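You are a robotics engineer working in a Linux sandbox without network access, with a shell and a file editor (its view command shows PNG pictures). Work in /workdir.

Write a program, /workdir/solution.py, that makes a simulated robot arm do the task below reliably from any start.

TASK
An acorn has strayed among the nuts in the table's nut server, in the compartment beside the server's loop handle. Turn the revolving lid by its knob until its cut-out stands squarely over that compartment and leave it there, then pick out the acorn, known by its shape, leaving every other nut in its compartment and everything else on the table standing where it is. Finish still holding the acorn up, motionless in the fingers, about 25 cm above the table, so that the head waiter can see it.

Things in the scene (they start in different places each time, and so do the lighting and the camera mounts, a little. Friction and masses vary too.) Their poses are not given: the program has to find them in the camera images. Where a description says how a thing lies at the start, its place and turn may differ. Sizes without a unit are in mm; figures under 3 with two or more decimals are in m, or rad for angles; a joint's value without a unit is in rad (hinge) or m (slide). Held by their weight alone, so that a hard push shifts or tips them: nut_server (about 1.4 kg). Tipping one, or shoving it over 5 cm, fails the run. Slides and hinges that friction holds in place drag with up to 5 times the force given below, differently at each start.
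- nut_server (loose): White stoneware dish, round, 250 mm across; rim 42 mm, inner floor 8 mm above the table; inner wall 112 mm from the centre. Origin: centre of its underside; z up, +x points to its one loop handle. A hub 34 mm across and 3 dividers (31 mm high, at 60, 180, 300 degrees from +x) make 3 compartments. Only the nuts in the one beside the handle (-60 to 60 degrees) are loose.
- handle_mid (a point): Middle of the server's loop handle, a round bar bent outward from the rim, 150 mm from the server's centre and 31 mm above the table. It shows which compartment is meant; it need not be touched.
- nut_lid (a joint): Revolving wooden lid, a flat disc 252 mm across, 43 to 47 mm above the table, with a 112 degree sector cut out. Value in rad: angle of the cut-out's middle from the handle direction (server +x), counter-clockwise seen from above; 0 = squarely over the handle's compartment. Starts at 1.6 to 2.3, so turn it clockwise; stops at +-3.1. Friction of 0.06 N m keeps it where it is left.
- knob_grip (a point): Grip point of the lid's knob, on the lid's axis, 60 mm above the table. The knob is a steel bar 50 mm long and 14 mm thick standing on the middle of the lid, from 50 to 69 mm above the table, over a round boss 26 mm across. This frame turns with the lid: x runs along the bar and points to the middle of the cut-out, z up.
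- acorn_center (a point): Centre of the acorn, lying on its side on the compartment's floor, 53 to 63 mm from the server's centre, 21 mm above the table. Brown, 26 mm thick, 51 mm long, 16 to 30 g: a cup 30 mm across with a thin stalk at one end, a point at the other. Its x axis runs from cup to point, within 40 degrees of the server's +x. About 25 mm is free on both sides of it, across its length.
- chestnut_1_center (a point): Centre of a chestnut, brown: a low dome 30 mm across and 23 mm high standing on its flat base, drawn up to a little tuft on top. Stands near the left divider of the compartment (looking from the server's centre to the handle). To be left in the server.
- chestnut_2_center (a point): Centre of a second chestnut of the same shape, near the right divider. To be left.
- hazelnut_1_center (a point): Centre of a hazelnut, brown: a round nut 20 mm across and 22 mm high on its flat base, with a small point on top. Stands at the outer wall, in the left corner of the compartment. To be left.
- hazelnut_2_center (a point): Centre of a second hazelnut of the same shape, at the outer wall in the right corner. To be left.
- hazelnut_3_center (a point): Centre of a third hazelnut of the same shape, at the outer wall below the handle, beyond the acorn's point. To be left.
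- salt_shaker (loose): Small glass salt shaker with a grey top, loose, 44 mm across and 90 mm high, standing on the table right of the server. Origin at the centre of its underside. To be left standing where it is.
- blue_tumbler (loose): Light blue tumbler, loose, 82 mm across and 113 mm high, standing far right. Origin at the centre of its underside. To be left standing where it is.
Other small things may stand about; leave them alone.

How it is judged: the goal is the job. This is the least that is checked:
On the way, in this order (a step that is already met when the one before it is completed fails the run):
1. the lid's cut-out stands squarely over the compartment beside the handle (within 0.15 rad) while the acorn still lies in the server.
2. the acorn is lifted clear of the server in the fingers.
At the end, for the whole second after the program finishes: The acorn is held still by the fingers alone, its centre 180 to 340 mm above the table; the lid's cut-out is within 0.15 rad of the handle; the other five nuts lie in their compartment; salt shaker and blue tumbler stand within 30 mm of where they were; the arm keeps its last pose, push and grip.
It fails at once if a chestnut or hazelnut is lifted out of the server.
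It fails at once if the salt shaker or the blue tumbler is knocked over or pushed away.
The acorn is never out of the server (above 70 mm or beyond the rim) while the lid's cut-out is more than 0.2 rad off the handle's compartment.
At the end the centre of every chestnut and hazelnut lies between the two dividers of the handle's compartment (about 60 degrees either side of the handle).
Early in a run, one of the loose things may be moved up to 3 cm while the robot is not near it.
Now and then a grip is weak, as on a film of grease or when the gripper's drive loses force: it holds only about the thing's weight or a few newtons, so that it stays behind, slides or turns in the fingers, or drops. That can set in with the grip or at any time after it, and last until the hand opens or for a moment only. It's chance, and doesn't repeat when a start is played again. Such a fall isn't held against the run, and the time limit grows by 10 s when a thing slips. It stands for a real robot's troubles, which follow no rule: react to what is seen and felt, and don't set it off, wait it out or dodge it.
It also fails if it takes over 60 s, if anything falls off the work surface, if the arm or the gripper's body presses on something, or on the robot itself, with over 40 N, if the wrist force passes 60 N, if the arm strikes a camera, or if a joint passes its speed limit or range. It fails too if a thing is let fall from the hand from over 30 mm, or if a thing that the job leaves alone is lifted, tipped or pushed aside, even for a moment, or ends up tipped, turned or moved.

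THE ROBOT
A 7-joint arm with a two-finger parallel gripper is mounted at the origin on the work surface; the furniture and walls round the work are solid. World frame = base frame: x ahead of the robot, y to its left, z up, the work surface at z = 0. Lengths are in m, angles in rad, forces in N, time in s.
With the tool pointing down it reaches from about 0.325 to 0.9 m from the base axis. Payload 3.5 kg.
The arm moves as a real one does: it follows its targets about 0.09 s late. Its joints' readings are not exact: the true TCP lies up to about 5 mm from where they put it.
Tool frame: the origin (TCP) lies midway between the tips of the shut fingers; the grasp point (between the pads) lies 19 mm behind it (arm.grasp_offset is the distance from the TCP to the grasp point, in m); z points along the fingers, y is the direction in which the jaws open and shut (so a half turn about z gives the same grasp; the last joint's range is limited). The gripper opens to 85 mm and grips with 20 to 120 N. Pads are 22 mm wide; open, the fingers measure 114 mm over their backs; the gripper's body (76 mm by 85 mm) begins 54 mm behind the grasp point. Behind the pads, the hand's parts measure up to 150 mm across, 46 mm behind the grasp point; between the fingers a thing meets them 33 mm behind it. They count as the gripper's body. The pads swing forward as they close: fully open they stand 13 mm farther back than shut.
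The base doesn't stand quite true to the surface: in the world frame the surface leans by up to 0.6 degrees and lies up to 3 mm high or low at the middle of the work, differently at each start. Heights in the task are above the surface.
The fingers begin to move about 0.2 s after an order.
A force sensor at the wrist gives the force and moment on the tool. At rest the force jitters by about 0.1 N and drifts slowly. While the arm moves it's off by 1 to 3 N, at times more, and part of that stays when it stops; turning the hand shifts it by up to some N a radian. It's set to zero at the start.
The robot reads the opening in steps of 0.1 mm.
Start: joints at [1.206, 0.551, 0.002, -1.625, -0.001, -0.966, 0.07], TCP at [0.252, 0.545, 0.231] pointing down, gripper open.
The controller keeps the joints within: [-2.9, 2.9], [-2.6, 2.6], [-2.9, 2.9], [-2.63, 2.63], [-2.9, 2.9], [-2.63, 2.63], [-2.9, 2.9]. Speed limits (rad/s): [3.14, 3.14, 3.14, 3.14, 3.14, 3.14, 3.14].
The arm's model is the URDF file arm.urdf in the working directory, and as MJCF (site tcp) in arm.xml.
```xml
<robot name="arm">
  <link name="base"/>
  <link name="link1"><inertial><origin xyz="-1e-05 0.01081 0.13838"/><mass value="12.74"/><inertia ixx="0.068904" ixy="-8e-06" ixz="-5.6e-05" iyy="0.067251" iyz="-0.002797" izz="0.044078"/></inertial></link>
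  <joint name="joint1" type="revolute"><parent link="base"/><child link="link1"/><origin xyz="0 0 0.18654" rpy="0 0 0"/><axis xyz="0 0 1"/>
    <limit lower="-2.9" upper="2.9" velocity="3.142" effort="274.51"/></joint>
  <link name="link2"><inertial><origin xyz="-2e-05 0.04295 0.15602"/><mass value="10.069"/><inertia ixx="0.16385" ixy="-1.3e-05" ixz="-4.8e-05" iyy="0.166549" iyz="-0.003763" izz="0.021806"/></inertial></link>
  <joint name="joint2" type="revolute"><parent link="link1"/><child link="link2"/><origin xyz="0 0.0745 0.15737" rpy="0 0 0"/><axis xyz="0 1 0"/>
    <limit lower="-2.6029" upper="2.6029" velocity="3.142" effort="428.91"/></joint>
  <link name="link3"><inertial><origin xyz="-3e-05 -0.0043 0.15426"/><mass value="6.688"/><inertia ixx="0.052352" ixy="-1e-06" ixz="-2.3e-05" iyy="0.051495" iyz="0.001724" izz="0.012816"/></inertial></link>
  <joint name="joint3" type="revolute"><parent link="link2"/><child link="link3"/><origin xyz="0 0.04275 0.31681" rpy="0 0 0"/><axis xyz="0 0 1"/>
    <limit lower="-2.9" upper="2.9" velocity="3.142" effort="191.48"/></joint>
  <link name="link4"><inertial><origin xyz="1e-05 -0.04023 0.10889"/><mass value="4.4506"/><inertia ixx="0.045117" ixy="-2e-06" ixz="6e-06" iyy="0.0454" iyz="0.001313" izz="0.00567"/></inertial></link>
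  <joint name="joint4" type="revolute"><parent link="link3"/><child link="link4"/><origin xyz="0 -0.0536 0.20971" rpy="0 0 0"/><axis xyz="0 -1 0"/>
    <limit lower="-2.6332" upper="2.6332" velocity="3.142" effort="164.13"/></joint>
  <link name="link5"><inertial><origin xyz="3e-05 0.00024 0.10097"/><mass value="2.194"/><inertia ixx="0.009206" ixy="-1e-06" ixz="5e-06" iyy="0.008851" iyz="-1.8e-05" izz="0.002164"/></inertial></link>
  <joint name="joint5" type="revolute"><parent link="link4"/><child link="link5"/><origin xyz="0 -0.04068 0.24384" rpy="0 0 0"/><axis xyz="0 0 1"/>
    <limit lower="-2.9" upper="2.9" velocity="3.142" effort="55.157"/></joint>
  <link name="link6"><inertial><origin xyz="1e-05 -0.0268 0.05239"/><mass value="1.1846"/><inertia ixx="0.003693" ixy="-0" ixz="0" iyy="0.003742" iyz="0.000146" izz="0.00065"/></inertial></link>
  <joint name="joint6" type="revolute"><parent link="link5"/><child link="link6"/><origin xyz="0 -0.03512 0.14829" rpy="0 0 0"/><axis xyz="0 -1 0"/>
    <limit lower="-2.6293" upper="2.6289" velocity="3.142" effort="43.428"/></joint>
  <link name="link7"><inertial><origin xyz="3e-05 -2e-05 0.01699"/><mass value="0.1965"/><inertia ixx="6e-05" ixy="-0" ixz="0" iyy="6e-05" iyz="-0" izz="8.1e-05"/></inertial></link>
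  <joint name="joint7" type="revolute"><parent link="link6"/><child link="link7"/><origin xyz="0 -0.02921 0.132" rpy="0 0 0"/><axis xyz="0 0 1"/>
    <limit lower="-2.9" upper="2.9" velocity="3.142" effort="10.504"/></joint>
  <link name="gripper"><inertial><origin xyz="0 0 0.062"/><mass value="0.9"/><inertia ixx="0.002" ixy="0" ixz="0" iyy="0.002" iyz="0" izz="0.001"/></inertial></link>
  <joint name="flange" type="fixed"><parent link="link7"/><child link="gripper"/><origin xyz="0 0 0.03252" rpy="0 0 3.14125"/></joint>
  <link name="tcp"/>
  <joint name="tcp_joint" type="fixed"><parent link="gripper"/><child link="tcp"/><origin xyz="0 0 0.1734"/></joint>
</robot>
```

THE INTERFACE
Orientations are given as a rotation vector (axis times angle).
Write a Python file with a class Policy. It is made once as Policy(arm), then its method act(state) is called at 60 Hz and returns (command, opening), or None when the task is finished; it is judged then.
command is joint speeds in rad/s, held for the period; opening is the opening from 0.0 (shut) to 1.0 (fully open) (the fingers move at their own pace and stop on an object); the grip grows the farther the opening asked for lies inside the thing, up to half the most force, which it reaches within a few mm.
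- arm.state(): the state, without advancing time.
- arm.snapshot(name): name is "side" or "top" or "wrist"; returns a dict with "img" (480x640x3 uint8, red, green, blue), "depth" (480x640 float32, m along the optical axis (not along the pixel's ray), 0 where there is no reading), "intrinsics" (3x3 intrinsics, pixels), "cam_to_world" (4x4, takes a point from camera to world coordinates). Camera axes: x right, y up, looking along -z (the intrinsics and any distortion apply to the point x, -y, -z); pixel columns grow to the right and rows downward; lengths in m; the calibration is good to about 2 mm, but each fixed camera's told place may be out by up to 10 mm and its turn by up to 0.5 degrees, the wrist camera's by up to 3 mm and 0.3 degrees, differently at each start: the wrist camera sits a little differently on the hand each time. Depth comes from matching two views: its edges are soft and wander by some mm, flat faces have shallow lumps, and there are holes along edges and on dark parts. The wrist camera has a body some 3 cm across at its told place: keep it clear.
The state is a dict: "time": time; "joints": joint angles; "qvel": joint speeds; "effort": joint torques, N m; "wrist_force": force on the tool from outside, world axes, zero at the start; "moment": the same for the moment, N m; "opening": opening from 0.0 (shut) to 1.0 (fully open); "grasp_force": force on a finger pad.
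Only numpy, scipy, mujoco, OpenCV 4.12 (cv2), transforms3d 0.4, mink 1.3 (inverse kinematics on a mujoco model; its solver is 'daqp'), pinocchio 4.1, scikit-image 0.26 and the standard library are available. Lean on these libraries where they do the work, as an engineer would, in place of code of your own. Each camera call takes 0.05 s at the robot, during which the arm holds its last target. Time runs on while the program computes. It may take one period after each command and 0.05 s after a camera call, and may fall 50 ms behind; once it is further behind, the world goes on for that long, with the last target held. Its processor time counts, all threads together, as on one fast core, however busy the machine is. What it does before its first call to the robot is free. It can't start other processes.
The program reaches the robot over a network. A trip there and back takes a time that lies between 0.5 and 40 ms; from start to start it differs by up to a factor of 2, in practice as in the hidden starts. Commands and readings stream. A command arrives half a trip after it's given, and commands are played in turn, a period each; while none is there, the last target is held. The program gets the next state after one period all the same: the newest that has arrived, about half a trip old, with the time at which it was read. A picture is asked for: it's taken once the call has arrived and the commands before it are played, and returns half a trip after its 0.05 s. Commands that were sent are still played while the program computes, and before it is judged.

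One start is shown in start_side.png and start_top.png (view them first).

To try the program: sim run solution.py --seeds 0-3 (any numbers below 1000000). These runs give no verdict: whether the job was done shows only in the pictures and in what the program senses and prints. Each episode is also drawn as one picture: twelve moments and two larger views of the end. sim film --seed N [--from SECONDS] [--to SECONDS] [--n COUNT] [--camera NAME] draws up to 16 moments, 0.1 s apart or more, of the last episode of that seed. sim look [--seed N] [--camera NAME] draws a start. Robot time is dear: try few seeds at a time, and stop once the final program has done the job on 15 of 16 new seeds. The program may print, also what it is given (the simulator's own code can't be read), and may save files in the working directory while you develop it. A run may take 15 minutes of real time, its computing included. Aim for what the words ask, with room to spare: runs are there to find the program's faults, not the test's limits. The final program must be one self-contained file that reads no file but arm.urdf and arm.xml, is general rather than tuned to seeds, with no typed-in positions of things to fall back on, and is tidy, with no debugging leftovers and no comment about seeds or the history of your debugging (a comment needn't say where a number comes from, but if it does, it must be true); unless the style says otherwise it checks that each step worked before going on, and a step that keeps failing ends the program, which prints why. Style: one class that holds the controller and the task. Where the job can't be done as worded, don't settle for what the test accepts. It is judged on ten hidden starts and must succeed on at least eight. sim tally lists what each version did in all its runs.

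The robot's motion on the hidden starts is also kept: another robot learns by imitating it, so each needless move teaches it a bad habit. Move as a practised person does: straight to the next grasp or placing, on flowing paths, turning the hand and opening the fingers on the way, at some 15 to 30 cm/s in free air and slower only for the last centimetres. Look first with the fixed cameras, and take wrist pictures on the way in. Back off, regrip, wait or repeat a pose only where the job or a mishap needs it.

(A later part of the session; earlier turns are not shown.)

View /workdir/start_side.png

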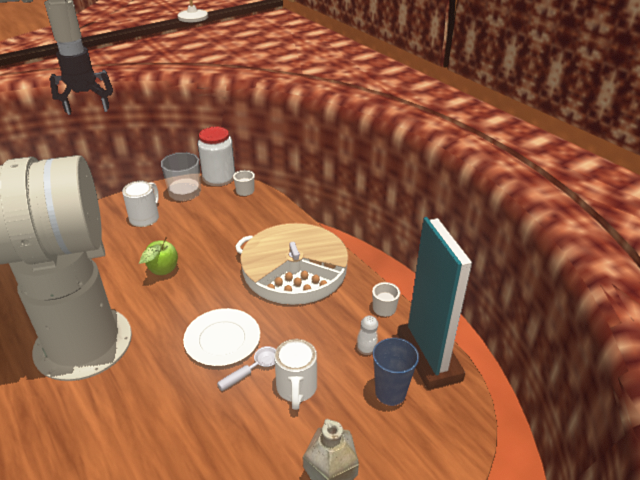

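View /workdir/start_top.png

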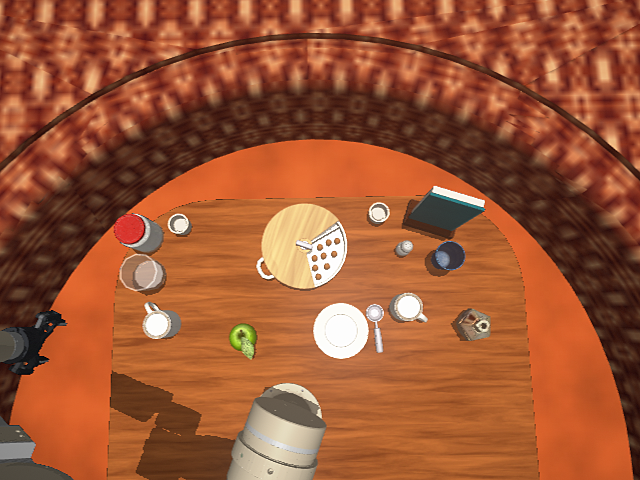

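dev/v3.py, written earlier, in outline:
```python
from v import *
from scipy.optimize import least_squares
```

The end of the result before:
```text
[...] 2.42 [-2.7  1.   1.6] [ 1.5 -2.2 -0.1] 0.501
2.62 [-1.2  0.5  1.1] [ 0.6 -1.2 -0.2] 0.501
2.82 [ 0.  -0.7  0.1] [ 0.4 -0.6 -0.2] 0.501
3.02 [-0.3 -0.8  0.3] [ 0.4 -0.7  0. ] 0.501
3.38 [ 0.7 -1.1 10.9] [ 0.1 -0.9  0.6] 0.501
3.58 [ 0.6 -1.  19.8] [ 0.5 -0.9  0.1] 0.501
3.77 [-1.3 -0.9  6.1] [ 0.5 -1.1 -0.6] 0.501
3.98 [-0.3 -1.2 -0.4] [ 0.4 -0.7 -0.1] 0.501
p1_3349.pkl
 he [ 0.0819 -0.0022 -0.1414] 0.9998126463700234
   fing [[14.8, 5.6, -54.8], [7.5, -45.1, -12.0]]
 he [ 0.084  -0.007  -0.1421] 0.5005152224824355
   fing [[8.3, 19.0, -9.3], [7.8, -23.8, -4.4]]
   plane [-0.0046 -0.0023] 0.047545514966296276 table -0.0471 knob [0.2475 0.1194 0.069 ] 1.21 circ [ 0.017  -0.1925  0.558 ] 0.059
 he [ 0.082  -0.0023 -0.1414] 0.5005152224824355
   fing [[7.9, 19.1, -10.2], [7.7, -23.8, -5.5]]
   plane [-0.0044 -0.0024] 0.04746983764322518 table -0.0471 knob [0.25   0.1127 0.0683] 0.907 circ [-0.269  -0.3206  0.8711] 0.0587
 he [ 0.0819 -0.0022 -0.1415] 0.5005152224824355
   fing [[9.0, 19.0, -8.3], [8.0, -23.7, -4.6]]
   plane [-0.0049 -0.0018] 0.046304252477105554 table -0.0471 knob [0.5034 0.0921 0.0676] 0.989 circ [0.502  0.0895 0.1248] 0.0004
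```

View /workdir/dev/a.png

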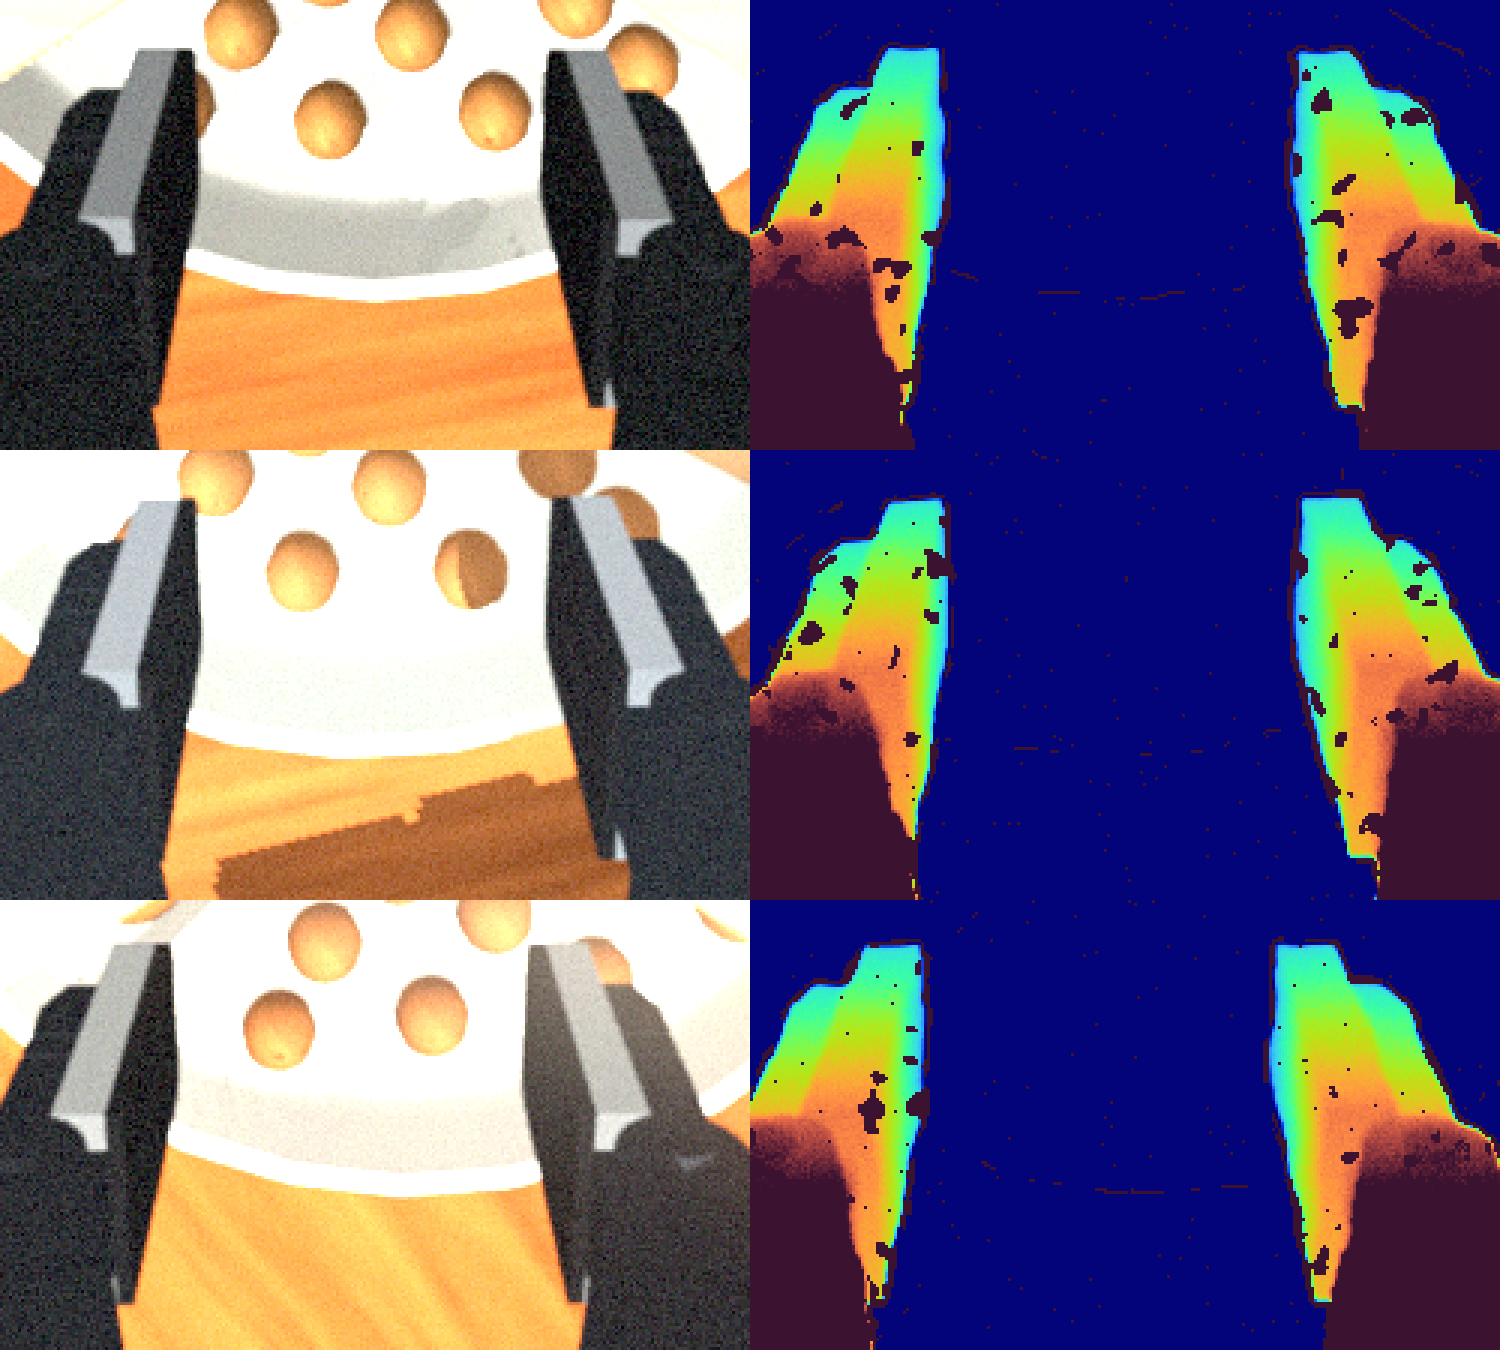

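```bash
cd /workdir/dev; cat > v4.py <<'E'
from v3 import *
def cal(s,X,op):
    F=cloud(dict(s,cam_to_world=X))[(s['depth']>0)&(s['depth']<.19)]*1000;half=op*42.5
    zt=-13 if op>.9 else -3
    B=F[(F[:,2]<zt-8)&(F[:,2]>zt-28)];o=[]
    for sg in(1,-1):
        I=B[(abs(B[:,0])<6)&(abs(B[:,1]*sg-half)<6)];y=np.median(I[:,1])
        J=B[(abs((B[:,1]-y)*sg-3.5)<2)&(abs(B[:,0]-11)<6)];x=np.median(J[:,0])
        T=F[(abs((F[:,1]-y)*sg-3.5)<2)&(abs(F[:,0]-x)<1.2)&(F[:,2]>zt-15)&(F[:,2]<zt+10)]
        o.append([x,y,np.percentile(T[:,2],98),len(I),len(J)])
    return np.round(o,1).tolist()
for f in sorted(glob.glob('cap_*.pkl')):
    d=pickle.load(open(f,'rb'));print(cal(d['wrist'],np.linalg.inv(fk(d['state']['joints']))@d['wrist']['cam_to_world'],1))
for f in sorted(glob.glob('p1_*.pkl')):
    S,L=pickle.load(open(f,'rb'));X=np.linalg.inv(fk(S[1]['state']['joints']))@S[1]['cam_to_world'];print(f)
    for i in(1,3,6):print(cal(S[i],X,S[i]['state']['opening']))
# tall things
d=pickle.load(open(sorted(glob.glob('cap_*.pkl'))[0],'rb'));P=cloud(d['top']);k=(d['top']['depth']>0)&(P[...,0]>.2)&(P[...,0]<.65)&(P[...,1]>0)&(P[...,1]<.45);print(np.sort(P[k][:,2])[-20:])
E
python3 v4.py
```

```text
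[[9.3, 43.2, -17.5, 826.0, 525.0], [8.9, -42.2, -18.1, 655.0, 536.0]]
[[9.5, 40.2, -16.4, 892.0, 511.0], [9.3, -45.3, -16.4, 648.0, 519.0]]
[[8.2, 42.6, -15.8, 850.0, 501.0], [8.5, -42.8, -15.5, 733.0, 526.0]]
[[10.9, 42.4, -16.8, 882.0, 509.0], [10.9, -43.1, -17.4, 694.0, 497.0]]
[[12.7, 42.8, -14.6, 719.0, 498.0], [12.9, -42.4, -15.2, 690.0, 535.0]]
[[11.2, 42.3, -13.3, 906.0, 518.0], [11.0, -43.2, -13.9, 759.0, 496.0]]
p1_3110.pkl
[[8.2, 42.8, -16.4, 802.0, 512.0], [8.6, -42.6, -16.4, 791.0, 517.0]]
[[8.3, 21.5, -5.3, 355.0, 425.0], [8.5, -21.3, -4.5, 297.0, 407.0]]
[[8.3, 21.5, -4.8, 325.0, 417.0], [8.5, -21.3, -4.7, 292.0, 415.0]]
p1_3290.pkl
[[9.3, 43.3, -16.8, 801.0, 519.0], [9.0, -42.2, -16.5, 604.0, 532.0]]
[[9.1, 21.8, -6.3, 421.0, 411.0], [9.2, -20.9, -7.3, 249.0, 419.0]]
[[9.2, 21.9, -6.0, 344.0, 414.0], [9.2, -20.9, -6.4, 254.0, 428.0]]
p1_3349.pkl
[[9.5, 40.5, -16.6, 917.0, 512.0], [9.3, -45.2, -16.5, 707.0, 510.0]]
[[9.5, 19.0, -6.1, 338.0, 434.0], [9.3, -23.8, -4.8, 327.0, 405.0]]
[[9.5, 19.0, -5.7, 318.0, 417.0], [9.3, -23.7, -4.6, 247.0, 412.0]]
[0.1592 0.1592 0.1593 0.1593 0.1594 0.1595 0.1595 0.1597 0.1597 0.1598
 0.1599 0.1599 0.16   0.1601 0.1602 0.1603 0.1604 0.1605 0.1619 0.1623]
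```

```bash
cd /workdir/dev; cat > v5.py <<'E'
from v3 import *
import mink
S,L=pickle.load(open('p1_3110.pkl','rb'));X=np.linalg.inv(fk(S[1]['state']['joints']))@S[1]['cam_to_world']
s=S[3];d=s['depth'];g=cv2.dilate(d,np.ones((3,3)))-cv2.erode(d,np.ones((3,3)))
F=cloud(dict(s,cam_to_world=X))[(d>0)&(d<.17)&(g<.005)]*1000+[2.6,0,.5]
for z in range(0,-85,-5):
    G=F[(F[:,2]<z)&(F[:,2]>z-5)]
    if len(G)>10:
        W=G[G[:,0]>15.5]
        print(z,len(G),'x',np.percentile(G[:,0],99).round(1),'y',np.percentile(abs(G[:,1]),[1,99.5]).round(1),'wide y',np.percentile(abs(W[:,1]),[1,99]).round(1) if len(W)>9 else '')
c=mink.Configuration(m);c.update(L[-1][1]);ft=mink.FrameTask('tcp','site',1.,.5);ft.set_target_from_configuration(c);pt=mink.PostureTask(m,[0,0,.1,0,0,0,0])
for q3 in np.arange(0,1.1,.15):
    pt.set_target(np.eye(7)[2]*q3)
    for _ in range(20):c.integrate_inplace(mink.solve_ik(c,[ft,pt],.02,'daqp',damping=1e-6),.02)
    print(c.q)
E
python3 v5.py; cd ..; for i in $(seq 10 29); do sim look --seed $i --camera top >/dev/null; done; python3 -c "
import cv2,numpy as np
I=[cv2.imread('pics/look_%d.png'%i)[170:370,130:480] for i in range(10,30)]
cv2.imwrite('dev/a.png',np.vstack([np.hstack(I[i:i+4]) for i in range(0,20,4)]))"
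```

View /workdir/dev/a.png

```text
-5 202 x 11.8 y [21.6 32.5] wide y 
-10 312 x 11.8 y [21.5 33.8] wide y 
-15 492 x 11.7 y [21.4 33.9] wide y 
-20 607 x 11.7 y [21.3 33.9] wide y 
-25 731 x 11.9 y [21.2 34. ] wide y 
-30 598 x 11.9 y [21.1 34.1] wide y 
-35 1041 x 11.9 y [21.2 29.8] wide y 
-40 503 x 13.8 y [22.8 42.6] wide y 
-45 1526 x 13.9 y [22.7 50.1] wide y 
-50 3972 x 14.0 y [21.4 53. ] wide y 
-55 5300 x 13.0 y [21.3 54.4] wide y 
-60 1992 x 17.0 y [18.7 56.6] wide y [17.8 27.1]
-65 3196 x 17.9 y [16.9 58. ] wide y [16.7 28.4]
-70 5478 x 17.9 y [ 2.8 59.2] wide y [15.4 27.2]
-75 2927 x 18.1 y [ 2.8 59.8] wide y [13.7 25.6]
-80 560 x 18.3 y [13.  24.5] wide y [13.  24.5]
[ 0.0036  0.6087 -0.     -2.0009  0.     -0.532   0.2232]
[-0.1063  0.5731  0.15   -2.0618 -0.1645 -0.5177  0.3829]
[-0.2203  0.547   0.3    -2.1208 -0.3171 -0.5155  0.5357]
[-0.336   0.5305  0.45   -2.1763 -0.4549 -0.5246  0.6788]
[-0.4511  0.5235  0.6    -2.227  -0.5761 -0.5447  0.8105]
[-0.5634  0.5264  0.75   -2.2724 -0.6804 -0.5756  0.9307]
[-0.6713  0.5402  0.9    -2.3122 -0.7686 -0.6182  1.0399]
[-0.7732  0.5662  1.05   -2.3466 -0.8419 -0.6737  1.1391]
[ WARN:0@0.124] global loadsave.cpp:275 findDecoder imread_('pics/look_23.png'): can't open/read file: check file path/integrity
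Traceback (most recent call last):
  File "<string>", line 3, in <module>
    I=[cv2.imread('pics/look_%d.png'%i)[170:370,130:480] for i in range(10,30)]
       ~~~~~~~~~~~~~~~~~~~~~~~~~~~~~~~~^^^^^^^^^^^^^^^^^
TypeError: 'NoneType' object is not subscriptable
```

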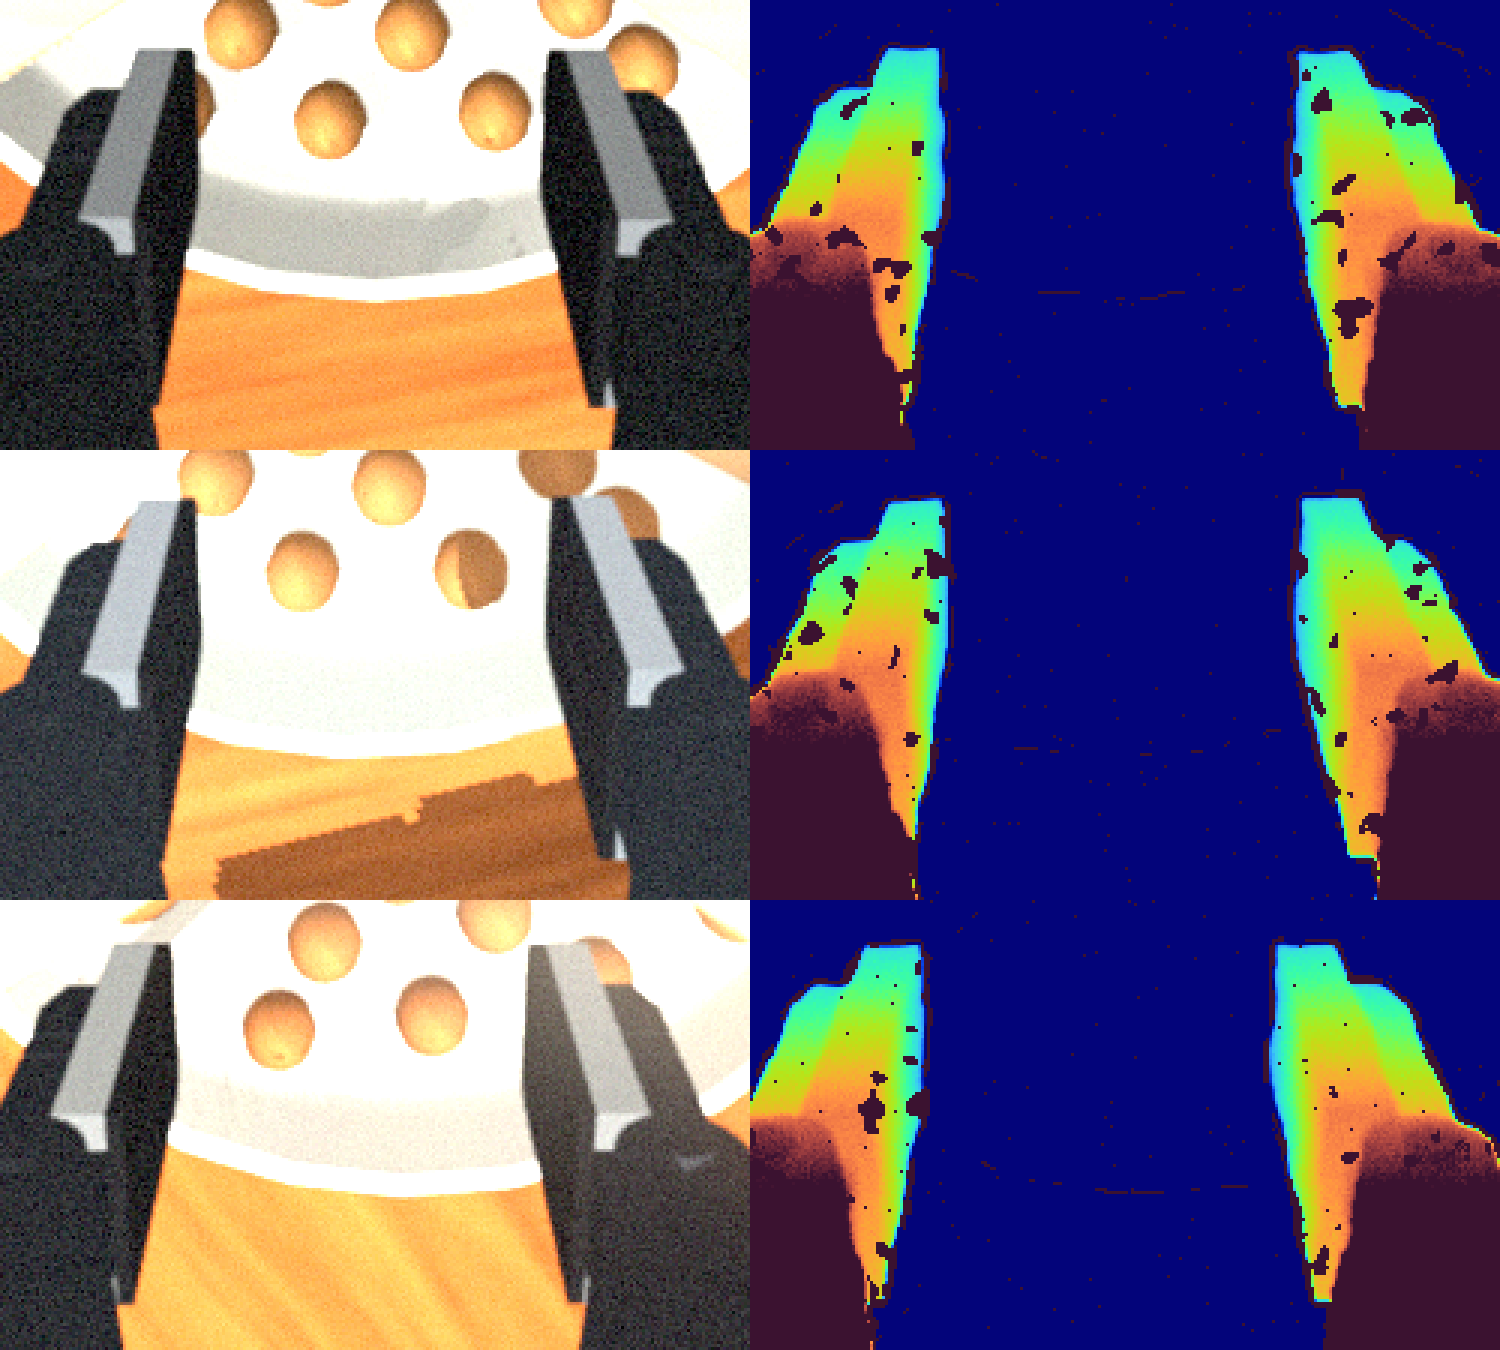

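```bash
cd /workdir; python3 -c "
import cv2,numpy as np
I=[cv2.imread('pics/look_%d.png'%i)[170:370,130:480] for i in range(3,23)]
cv2.imwrite('dev/a.png',np.vstack([np.hstack(I[i:i+4]) for i in range(0,20,4)]))"
```

View /workdir/dev/a.png

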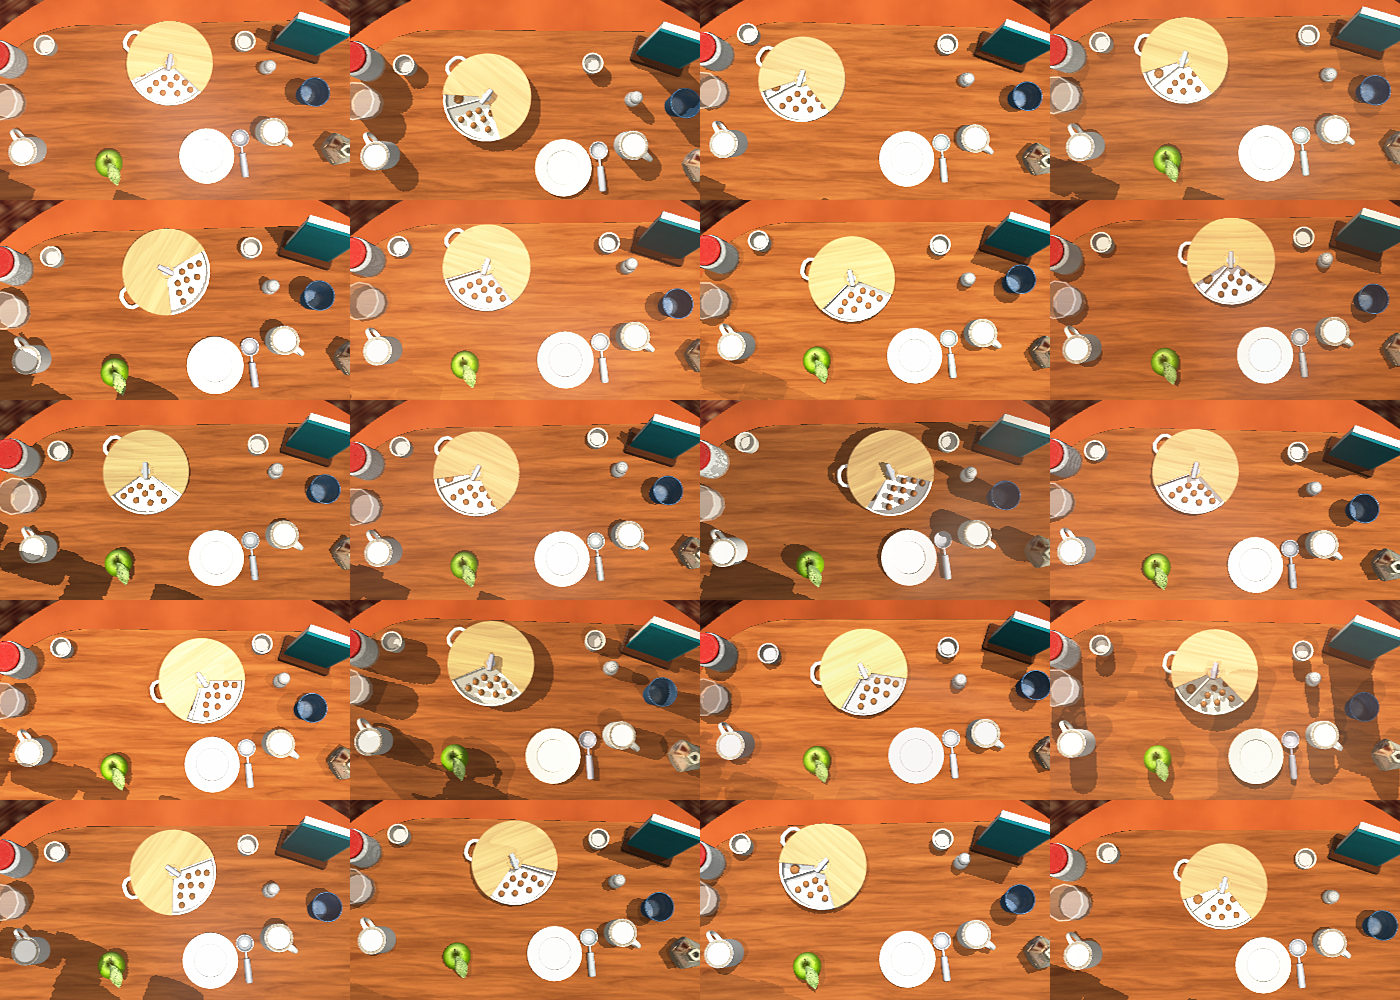

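```bash
cd /workdir; cat > solution.py <<'E'
"""Turn the nut server's lid to the handle's compartment, pick out the acorn and hold it up."""
import itertools

import cv2
import mink
import mujoco
import numpy as np
from scipy.optimize import least_squares

DT = 1 / 60

# The scene (m, rad); heights are above the table.
LID_RADIUS = 0.126
LID_TOP = 0.047
CUT_HALF = np.radians(56)
KNOB_TOP = 0.069
KNOB_WIDTH = 0.014
DISH_FLOOR = 0.008
DISH_INNER = 0.112
LOOP_CENTRE = 0.122         # the handle is part of a ring centred this far from the server's axis
LOOP_RADIUS = 0.028
MEAN_START_TURN = 1.95
ACORN_RADIUS = 0.013
SHOW_HEIGHT = 0.25

# The hand. A box is (half length, reach beyond the pad's face, underside above the TCP).
STROKE = 0.085
READY_GAP = 0.044
HAND_BOXES = ((0.0115, 0.008, 0.001), (0.0115, 0.013, 0.007), (0.014, 0.022, 0.039),
              (0.014, 0.033, 0.045), (0.0195, 0.040, 0.054), (0.038, 0.045, 0.072))
PAD_HALF_WIDTH = 0.011
OPEN_TIP_SEEN = -0.0155     # tool z at which the fully open pads end in a depth picture
FIRM_GRIP = 15.0
BUMP_FORCE = 15.0

# The motion. A pose is (x, y, z, yaw of the tool's x axis), with the tool pointing down.
FREE_SPEED = 0.29
TURN_SPEED = 1.6
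RAMP_TIME = 0.4
SURVEY_HEIGHT = 0.18
PEEK_HEIGHT = 0.115
PEEK_RADIUS = 0.064
KNOB_TCP_HEIGHT = 0.0535
WRIST_EASY = 2.65           # beyond this turn of the wrist the elbow swings to help
WRIST_MOST = 3.5
LID_TOLERANCE = 0.06
TRIES = 4


class Policy:
    """The task is a generator that yields once a period; act() follows the pose it asks for."""

    def __init__(self, arm):
        cv2.setNumThreads(1)
        self.arm = arm
        model = mujoco.MjModel.from_xml_path("arm.xml")
        self.config = mink.Configuration(model)
        self.tool_task = mink.FrameTask("tcp", "site", position_cost=1.0, orientation_cost=0.5)
        self.elbow_task = mink.PostureTask(model, cost=[0, 0, 0.05, 0, 0, 0, 0], gain=0.5)
        self.limits = [mink.ConfigurationLimit(model, min_distance_from_limits=0.04),
                       mink.VelocityLimit(model, {f"joint{i}": 2.4 for i in range(1, 8)})]

        self.state = arm.state()
        self.config.update(self.state["joints"])
        self.start_tool = self.config.get_transform_frame_to_world("tcp", "site").as_matrix()
        yaw = np.arctan2(self.start_tool[1, 0], self.start_tool[0, 0])
        self.goal = np.append(self.start_tool[:3, 3], yaw)
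        self.moves = []
        self.clock = 0.0
        self.gap = STROKE

        self.camera_shift = np.zeros(3)     # correction of the wrist camera's place, in its axes
        self.table = np.zeros(3)            # the table's plane: z = table . (x, y, 1)
        self.centre = None                  # the server's axis
        self.cutout = None                  # world directions of the cut-out and of the handle
        self.handle = None
        self.steps = self.task()

    # ------------------------------------------------------------------ controller

    def act(self, state):
        self.state = state
        try:
            next(self.steps)
        except StopIteration:
            return None
        except RuntimeError as reason:
            print(f"Stopped: {reason}")
            return None
        self.clock += DT
        self.moves = [move for move in self.moves if move[0] > self.clock]
        return self.joint_speeds(self.pose()), self.gap / STROKE

    def joint_speeds(self, pose):
        rotation = mink.SO3.from_z_radians(pose[3]) @ mink.SO3.from_x_radians(np.pi)
        self.tool_task.set_target(mink.SE3.from_rotation_and_translation(rotation, pose[:3]))
        turn = self.wrist_turn(pose[:2], pose[3])
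        posture = np.zeros(7)
        posture[2] = -np.sign(turn) * 0.11 * np.logaddexp(0, 10 * (abs(turn) - WRIST_EASY))
        self.elbow_task.set_target(posture)
        speeds = mink.solve_ik(self.config, [self.tool_task, self.elbow_task], DT, "daqp",
                               damping=1e-5, limits=self.limits)
        self.config.integrate_inplace(speeds, DT)
        return speeds

    def pose(self):
        """The pose asked for now: the goal, less what remains of the moves under way."""
        pose = self.goal.copy()
        for end, duration, step in self.moves:
            pose -= step * self.progress(end - self.clock, duration)
        return pose

    @staticmethod
    def progress(t, duration):
        """Share of a move done at time t: a steady speed between two cosine ramps."""
        ramp = min(RAMP_TIME, duration / 2)
        near = min(t, duration - t)
        eased = min(near, ramp)
        share = (near - eased / 2 - ramp / (2 * np.pi) * np.sin(np.pi * eased / ramp)) / (duration - ramp)
        return share if t < duration / 2 else 1 - share

    def move(self, goal, speed=FREE_SPEED, blend=0.0, least=0.5):
        """Start a move and run it until `blend` seconds remain, which overlap the next one."""
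        step = goal - self.goal
        cruise = max(np.linalg.norm(step[:3]) / speed, abs(step[3]) / TURN_SPEED)
        duration = max(cruise + min(cruise, RAMP_TIME), least)
        end = self.clock + duration
        self.moves.append((end, duration, step))
        self.goal = np.array(goal)
        while self.clock < end - blend:
            yield

    def brake(self, duration=0.2):
        """Drop the moves under way and come smoothly to rest."""
        pose, velocity = self.pose(), np.zeros(4)
        for end, length, step in self.moves:
            left = end - self.clock
            velocity += step * (self.progress(left, length) - self.progress(max(left - DT, 0), length)) / DT
        self.moves = [(self.clock + duration, 2 * duration, velocity * duration)]
        self.goal = pose + velocity * duration / 2
        yield from self.wait(duration)

    def wait(self, seconds, until=lambda: False):
        end = self.clock + seconds
        while self.clock < end and not until():
            yield
        return until()

    def at(self, xy, height, yaw):
        return np.array([*xy, self.table @ (*xy, 1) + height, yaw])

    def width(self):
        return self.state["opening"] * STROKE

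    @staticmethod
    def wrist_turn(xy, yaw):
        """Roughly the last joint's angle at this place and yaw, with the elbow upright."""
        return np.arctan2(xy[1], xy[0]) + 0.08 - yaw

    def grip_yaw(self, xy, axis, prefer, turn=0.0):
        """The yaw along `axis` nearest to `prefer` that leaves the wrist room to `turn`."""
        yaws = self.wrap(axis) + np.pi * np.arange(-2, 3)
        load = np.maximum(abs(self.wrist_turn(xy, yaws)), abs(self.wrist_turn(xy, yaws + turn)))
        return min(yaws[load < WRIST_MOST], key=lambda yaw: abs(yaw - prefer))

    @staticmethod
    def wrap(angle):
        return (angle + np.pi) % (2 * np.pi) - np.pi

    @staticmethod
    def heading(angle):
        return np.array([np.cos(angle), np.sin(angle)])

    # ------------------------------------------------------------------ task

    def task(self):
        self.calibrate_wrist_camera(self.arm.snapshot("wrist"))
        self.retry(lambda: self.find_server(self.arm.snapshot("top")))
        self.gap = READY_GAP
        # With the camera on the side away from the cut-out, it sees both the lid and the handle.
        yaw = self.grip_yaw(self.centre, self.cutout, self.wrap(self.cutout + np.pi), self.lid_turn())
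        yield from self.move(self.at(self.centre, SURVEY_HEIGHT, yaw), blend=0.18)
        self.retry(self.survey)
        points = yield from self.open_compartment()
        yield from self.pick_acorn(points)

    @staticmethod
    def retry(look):
        for _ in range(TRIES - 1):
            try:
                return look()
            except RuntimeError:
                continue
        return look()

    def lid_turn(self):
        return self.wrap(self.handle - self.cutout)

    def open_compartment(self):
        """Turn the lid until it is seen to stand right; returns the view into the compartment."""
        for _ in range(TRIES):
            turned = yield from self.turn_lid()
            yield from self.release(READY_GAP)
            if turned:
                yield from self.move(self.peek_pose(), blend=0.1, least=0.7)
            else:
                yield from self.move(self.at(self.centre, PEEK_HEIGHT, self.goal[3]), blend=0.1)
            points = self.retry(self.survey)
            if abs(self.lid_turn()) < LID_TOLERANCE:
                if not turned:
                    yield from self.move(self.peek_pose(), blend=0.1)
                    points = self.retry(self.survey)
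                return points
            print(f"The lid is still {abs(self.lid_turn()):.2f} rad off.")
        raise RuntimeError("the lid does not turn to the handle's compartment")

    def peek_pose(self):
        xy = self.centre + PEEK_RADIUS * self.heading(self.handle)
        return self.at(xy, PEEK_HEIGHT, self.grip_yaw(xy, self.handle, self.wrap(self.handle + np.pi)))

    def turn_lid(self):
        turn = self.lid_turn()
        yaw = self.grip_yaw(self.centre, self.cutout, self.goal[3], turn)
        if not (yield from self.reach(self.at(self.centre, KNOB_TCP_HEIGHT, yaw), KNOB_TOP + 0.012)):
            return False
        if not (yield from self.grip(KNOB_WIDTH - 0.004, KNOB_WIDTH + 0.004)):
            return False
        held = self.width()
        for _ in self.move(self.goal + (0, 0, 0, turn), blend=0.03):
            if abs(self.width() - held) > 0.004:
                print("The knob slips in the fingers.")
                yield from self.brake()
                return False
        return True

    def pick_acorn(self, points):
        for _ in range(TRIES):
            acorn = self.find_acorn(points)
            if acorn is None:
                raise RuntimeError("the acorn is not to be seen")
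            pose, self.gap = self.plan_grasp(points, *acorn)
            if ((yield from self.reach(pose, LID_TOP + 0.012))
                    and (yield from self.grip(0.020, 0.036))
                    and (yield from self.lift())):
                return
            yield from self.release(READY_GAP)
            yield from self.move(self.at(self.goal[:2], PEEK_HEIGHT, self.goal[3]), blend=0.2)
            yield from self.move(self.peek_pose())
            points = self.retry(self.survey)
        raise RuntimeError("the acorn does not stay in the fingers")

    def lift(self):
        for _ in itertools.chain(self.move(self.at(self.goal[:2], SHOW_HEIGHT - 0.009, self.goal[3]), 0.25),
                                 self.wait(0.3)):
            if self.width() < 0.018:
                yield from self.brake()
                return False
            yield
        return True

    def reach(self, pose, clear_height):
        """Line up over `pose` by `clear_height` and go on straight down; False after a bump."""
        above = self.at(pose[:2], clear_height, pose[3])
        rest = self.state["wrist_force"].copy()
        for _ in itertools.chain(self.move(above, blend=0.27, least=0.65), self.move(pose, 0.13, least=0.55)):
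            if np.linalg.norm(self.state["wrist_force"] - rest) > BUMP_FORCE:
                print("The hand met something on its way down.")
                self.goal, self.moves = self.pose(), []
                yield from self.move(self.goal + (0, 0, 0.02, 0), least=0.25)
                return False
            yield
        return True

    def grip(self, narrowest, widest):
        """Shut the fingers; True if they close on something of the expected width."""
        self.gap = 0.0
        yield from self.wait(0.9, lambda: self.state["grasp_force"] > FIRM_GRIP)
        yield from self.wait(0.1)
        return narrowest < self.width() < widest

    def release(self, gap):
        self.gap = gap
        if not (yield from self.wait(1.5, lambda: self.width() > gap - 0.008)):
            raise RuntimeError("the fingers do not open")

    # ------------------------------------------------------------------ perception

    @staticmethod
    def unproject(shot, depth, frame, stride=1):
        """The picture's points in the given camera frame's parent, NaN where there is no depth."""
        k = shot["intrinsics"]
        depth = np.where(depth > 0, depth, np.nan)[::stride, ::stride]
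        rows, cols = np.indices(depth.shape) * stride
        rays = np.dstack([(cols - k[0, 2]) / k[0, 0] * depth, (k[1, 2] - rows) / k[1, 1] * depth, -depth])
        return cv2.transform(rays, frame[:3])

    def wrist_points(self):
        """World points from the wrist camera, without those that smear across steps in depth."""
        shot = self.arm.snapshot("wrist")
        depth = cv2.medianBlur(shot["depth"], 3)
        depth[cv2.morphologyEx(depth, cv2.MORPH_GRADIENT, np.ones((3, 3))) > 0.025 * depth] = 0
        frame = shot["cam_to_world"].copy()
        frame[:3, 3] += frame[:3, :3] @ self.camera_shift
        points = self.unproject(shot, depth, frame, stride=2)
        return points[np.isfinite(points[..., 2])]

    def calibrate_wrist_camera(self, shot):
        """Correct the camera's place on the hand from where it sees the two open pads."""
        frame = np.linalg.inv(self.start_tool) @ shot["cam_to_world"]
        depth = shot["depth"]
        x, y, z = self.unproject(shot, depth, frame)[(depth > 0) & (depth < 0.19)].T
        shank = abs(z - OPEN_TIP_SEEN + 0.016) < 0.010
        errors = []
        for side in (1, -1):
            face = shank & (abs(x) < 0.006) & (abs(side * y - STROKE / 2) < 0.006)
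            if face.sum() < 50:
                continue
            face_y = np.median(y[face])
            edge = (abs(side * (y - face_y) - 0.0035) < 0.002) & (abs(x - PAD_HALF_WIDTH) < 0.006)
            if (edge & shank).sum() < 50:
                continue
            edge_x = np.median(x[edge & shank])
            tip_z = np.percentile(z[edge & (abs(x - edge_x) < 0.0012) & (abs(z - OPEN_TIP_SEEN) < 0.0125)], 98)
            errors.append((edge_x - PAD_HALF_WIDTH, face_y - side * STROKE / 2, tip_z - OPEN_TIP_SEEN))
        if errors:
            self.camera_shift = -frame[:3, :3].T @ np.clip(np.mean(errors, axis=0), -0.004, 0.004)

    def heights(self, points):
        return points[..., 2] - points[..., :2] @ self.table[:2] - self.table[2]

    def polar(self, points):
        offset = points[:, :2] - self.centre
        return np.hypot(*offset.T), np.arctan2(offset[:, 1], offset[:, 0])

    def fit_table(self, points, level, tolerances):
        """Fit the table's plane to the flat face that lies `level` above it."""
        for tolerance in tolerances:
            face = points[abs(self.heights(points) - level) < tolerance]
            if len(face) < 100:
                raise RuntimeError("no flat face is seen where the table or the lid should be")
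            self.table = np.linalg.lstsq(np.c_[face[:, :2], np.ones(len(face))], face[:, 2] - level, rcond=None)[0]

    @staticmethod
    def blobs(xy, cell):
        """The connected patches that the points cover, seen from above, as their cells' places."""
        if not len(xy):
            return []
        origin = xy.min(axis=0) - 3 * cell
        index = np.rint((xy - origin) / cell).astype(int)
        grid = np.zeros(index.max(axis=0) + 4, np.uint8)
        grid[tuple(index.T)] = 1
        for operation in (cv2.MORPH_CLOSE, cv2.MORPH_OPEN):
            grid = cv2.morphologyEx(grid, operation, np.ones((3, 3)))
        count, labels = cv2.connectedComponents(grid)
        cells, labels = origin + cell * np.argwhere(grid), labels[grid > 0]
        return [cells[labels == label] for label in range(1, count)]

    def find_server(self, shot):
        """Find the lid from above: a disc of the right size and height, with a sector missing."""
        points = self.unproject(shot, cv2.medianBlur(shot["depth"], 5), shot["cam_to_world"]).reshape(-1, 3)
        points = points[(points[:, 0] > 0.1) & (np.hypot(points[:, 0], points[:, 1]) < 1.0)]
        self.fit_table(points[::7], 0.0, (0.025, 0.012, 0.006))
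        area = LID_RADIUS ** 2 * (np.pi - CUT_HALF)
        cell = 0.004
        for blob in self.blobs(points[abs(self.heights(points) - LID_TOP) < 0.009, :2], cell):
            centre, radius = cv2.minEnclosingCircle((blob / cell).astype(np.float32))
            if abs(radius * cell - LID_RADIUS) < 0.02 and 0.7 < len(blob) * cell ** 2 / area < 1.25:
                self.centre = np.array(centre) * cell
                away = self.centre - blob.mean(axis=0)
                self.cutout = np.arctan2(away[1], away[0])
                self.handle = self.cutout - MEAN_START_TURN
                return
        raise RuntimeError("the top camera does not show the nut server")

    def survey(self):
        """Measure the server's axis, cut-out and handle from the wrist; returns the points seen."""
        points = self.wrist_points()
        radius, _ = self.polar(points)
        near = points[radius < 0.11][::5]
        offsets = self.heights(near) - LID_TOP
        counts, edges = np.histogram(offsets, bins=15, range=(-0.0225, 0.0225))
        self.table[2] += edges[np.argmax(counts)] + 0.0015
        self.fit_table(near, LID_TOP, (0.005, 0.002, 0.0015))
        height = self.heights(points)
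        knobs = self.blobs(points[(radius < 0.085) & (abs(height - KNOB_TOP) < 0.004), :2], 0.001)
        if not knobs:
            raise RuntimeError("the wrist camera does not show the lid's knob")
        self.centre = max(knobs, key=len).mean(axis=0)
        lid = points[abs(height - LID_TOP) < 0.002]
        self.fit_axis(lid)
        self.fit_cutout(lid, points[height < LID_TOP - 0.01])
        self.fit_handle(points[(height > 0.028) & (height < 0.040)])
        return points

    def fit_axis(self, lid):
        """Fit a circle to the lid's outermost points."""
        radius, angle = self.polar(lid)
        order = np.flatnonzero(abs(radius - LID_RADIUS + 0.001) < 0.007)
        order = order[np.argsort(-radius[order])]
        _, first = np.unique(np.rint(angle[order] / 0.04), return_index=True)
        rim = lid[order[first], :2]
        if len(rim) < 25:
            raise RuntimeError("the wrist camera does not show the lid's edge")
        self.centre = least_squares(lambda c: np.hypot(*(rim - c[:2]).T) - c[2], [*self.centre, LID_RADIUS - 0.001],
                                    loss="cauchy", f_scale=0.0006, max_nfev=15).x[:2]

    def fit_cutout(self, lid, below):
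        """Find the sector through which the dish shows, then centre it between the lid's two edges."""
        lid_angles, open_angles = (angle[(radius > 0.04) & (radius < 0.105)]
                                   for radius, angle in (self.polar(lid), self.polar(below)))
        edges = np.linspace(-np.pi, np.pi, 181)
        middles = (edges[1:] + edges[:-1]) / 2
        votes = np.histogram(open_angles, edges)[0] - 3 * np.histogram(lid_angles, edges)[0]
        rough = middles[np.argmax((abs(self.wrap(middles[:, None] - middles)) < CUT_HALF) @ votes)]
        radius, angle = self.polar(lid)
        angle = self.wrap(angle - rough)
        shifts = []
        for side in (1, -1):
            beside = abs(side * angle - CUT_HALF) < 0.25
            past, ring = side * angle[beside] - CUT_HALF, np.rint(radius[beside] / 0.005)
            nearest = [past[ring == k].min() for k in range(9, 22) if (ring == k).sum() > 5]
            if len(nearest) >= 4:
                shifts.append(side * np.median(nearest))
        if not shifts:
            raise RuntimeError("the wrist camera does not show the lid's cut-out")
        self.cutout = rough + np.mean(shifts)

    def fit_handle(self, points):
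        """Slide the handle's ring round the server until it fits the points outside the rim."""
        radius, angle = self.polar(points)
        loop = points[(radius > 0.131) & (radius < 0.16) & (abs(self.wrap(angle - self.handle)) < 0.85), :2]
        if len(loop) < 30:
            raise RuntimeError("the wrist camera does not show the server's handle")
        angles = self.handle + np.arange(-0.6, 0.6, 0.005)
        centres = self.centre + LOOP_CENTRE * self.heading(angles).T
        miss = np.linalg.norm(loop[::1 + len(loop) // 400] - centres[:, None], axis=2) - LOOP_RADIUS
        self.handle = angles[np.argmin(np.minimum(miss ** 2, 0.008 ** 2).sum(axis=1))]

    def find_acorn(self, points):
        """The acorn's place, axis and the height it rests on. Its top is long; the other nuts' are round."""
        radius, angle = self.polar(points)
        rise = self.heights(points) - DISH_FLOOR
        tops = points[(radius < DISH_INNER - 0.003) & (abs(self.wrap(angle - self.handle)) < 0.92)
                      & (rise > 0.019) & (rise < 0.034)]
        for blob in sorted(self.blobs(tops[:, :2], 0.001), key=len, reverse=True):
            spread, axes = np.linalg.eigh(np.cov(blob.T))
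            breadth, length = 4 * np.sqrt(spread)
            if 0.027 < length < 0.055 and 0.016 < breadth < 0.033 and length > 1.2 * breadth:
                return blob.mean(axis=0), np.arctan2(axes[1, 1], axes[0, 1]), DISH_FLOOR
        return None

    def plan_grasp(self, points, xy, axis, support):
        """The pose and finger gap nearest to a square, central grasp that keep clear of all else."""
        yaw = self.grip_yaw(xy, axis, self.goal[3])
        height = self.heights(points)
        along, across = ((points[:, :2] - xy) @ self.heading(a) for a in (yaw, yaw + np.pi / 2))
        own = (np.hypot(np.maximum(abs(along) - 0.014, 0), across) < 0.018) & (height < support + 0.034)
        keep = ~own & (height > support + 0.005) & (height < support + 0.075) & (np.hypot(along, across) < 0.07)
        things = np.c_[along, across, height][keep][np.argsort(-height[keep])]
        things = things[np.unique(np.rint(things[:, :2] / 0.0025) @ (1000, 1), return_index=True)[1]]
        length, reach, underside = np.array(HAND_BOXES).T[:, :, None]

        def compromise(grasp):
            twist, shift, gap, tip = grasp
            return 0.008 * abs(twist) + 0.25 * abs(shift) + 0.3 * (READY_GAP - gap) + 0.5 * (tip - 0.004)

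        def clearance(grasp):
            twist, shift, gap, tip = grasp
            x, y = (abs((things[:, :2] - (shift, 0)) @ self.heading(a)) for a in (twist, twist + np.pi / 2))
            outside = np.maximum(np.maximum(x - length, y - gap / 2 - reach), support + tip + underside - things[:, 2])
            return outside.min(initial=ample)

        ample = 0.005
        grasps = itertools.product(np.linspace(-0.3, 0.3, 7), np.linspace(-0.006, 0.006, 5),
                                   (READY_GAP, 0.041, 0.038), (0.004, 0.007))
        best, best_score = None, -np.inf
        for grasp in sorted(grasps, key=compromise):
            if ample - compromise(grasp) <= best_score:
                break
            score = clearance(grasp) - compromise(grasp)
            if score > best_score:
                best, best_score = grasp, score
        twist, shift, gap, tip = best
        self.dbg = (np.round(best, 3), round(clearance(best), 4))
        return self.at(xy + shift * self.heading(yaw), support + tip, yaw + twist), gap
E
python3 - <<'E'
s=open('solution.py').read()
s=s.replace("""                yield from self.brake()
                return False
        return True

    def pick""","""                yield from self.brake()
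                return False
            yield
        return True

    def pick""")
open('solution.py','w').write(s)
E
cat > dev/off.py <<'E'
import sys,pickle,glob,time,numpy as np
sys.path.insert(0,'/workdir');import solution as S
from scipy.optimize import least_squares
np.set_printoptions(precision=4,suppress=True)
class A:
    def state(s):return s.st
    def snapshot(s,n):return s.shot
if __name__=='__main__':
  for f in sorted(glob.glob('dev/p1_*.pkl')):
    H,L=pickle.load(open(f,'rb'));a=A();a.st=H[1]['state'];p=S.Policy(a);t=time.process_time();p.calibrate_wrist_camera(H[1]);p.find_server(H[0]);print(f,p.camera_shift,p.centre,p.cutout,time.process_time()-t)
    for i in(2,3,6):
        a.shot=H[i];t=time.process_time();P=p.survey();t=time.process_time()-t;r,an=p.polar(P);h=p.heights(P);Q=P[(r>.131)&(r<.16)&(h>.028)&(h<.04)][:,:2]-p.centre
        c=least_squares(lambda c:np.hypot(*(Q-c[:2]).T)-c[2],[*(.122*p.heading(p.handle)),.028]).x
        print('  ',p.centre,np.array([p.cutout,p.handle,p.at(p.centre,0,0)[2],t]),len(Q),np.array([np.hypot(*c[:2]),np.arctan2(c[1],c[0]),c[2]]))
E
python3 dev/off.py
```

```text
dev/p1_3110.pkl [-0.0001  0.0027 -0.    ] [ 0.5003 -0.0415] 2.997657165909791 0.045719917
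   [ 0.4949 -0.0432] [ 2.9089  0.8877 -0.0017  0.0163] 458 [0.1171 0.8896 0.0323]
   [ 0.495  -0.0432] [ 2.9152  0.8877 -0.0018  0.014 ] 431 [0.1164 0.8883 0.0327]
   [ 0.495  -0.0427] [ 2.9158  0.8877 -0.0021  0.0148] 830 [0.1155 0.8877 0.0331]
dev/p1_3290.pkl [-0.0005  0.0021 -0.0005] [ 0.5152 -0.047 ] 2.89323153735252 0.03456266100000005
   [ 0.5102 -0.0482] [2.9365 0.7682 0.0021 0.0136] 484 [0.1165 0.7692 0.0328]
   [ 0.5103 -0.0483] [2.9393 0.7682 0.0021 0.0138] 477 [0.1161 0.7681 0.0329]
   [ 0.5099 -0.0482] [2.9116 0.7632 0.002  0.0179] 904 [0.1153 0.7665 0.0333]
dev/p1_3349.pkl [ 0.0023  0.0019 -0.0005] [0.4928 0.1031] -2.2308126818880223 0.04701758200000006
   [0.5052 0.0897] [-2.1559 -3.9758 -0.0016  0.0189] 402 [0.1174 2.308  0.0321]
   [0.5054 0.0895] [-2.1561 -3.9758 -0.0016  0.02  ] 410 [0.116  2.3071 0.0332]
   [0.5051 0.0899] [-2.1777 -3.9808 -0.0017  0.0233] 730 [0.1152 2.3051 0.0334]
```

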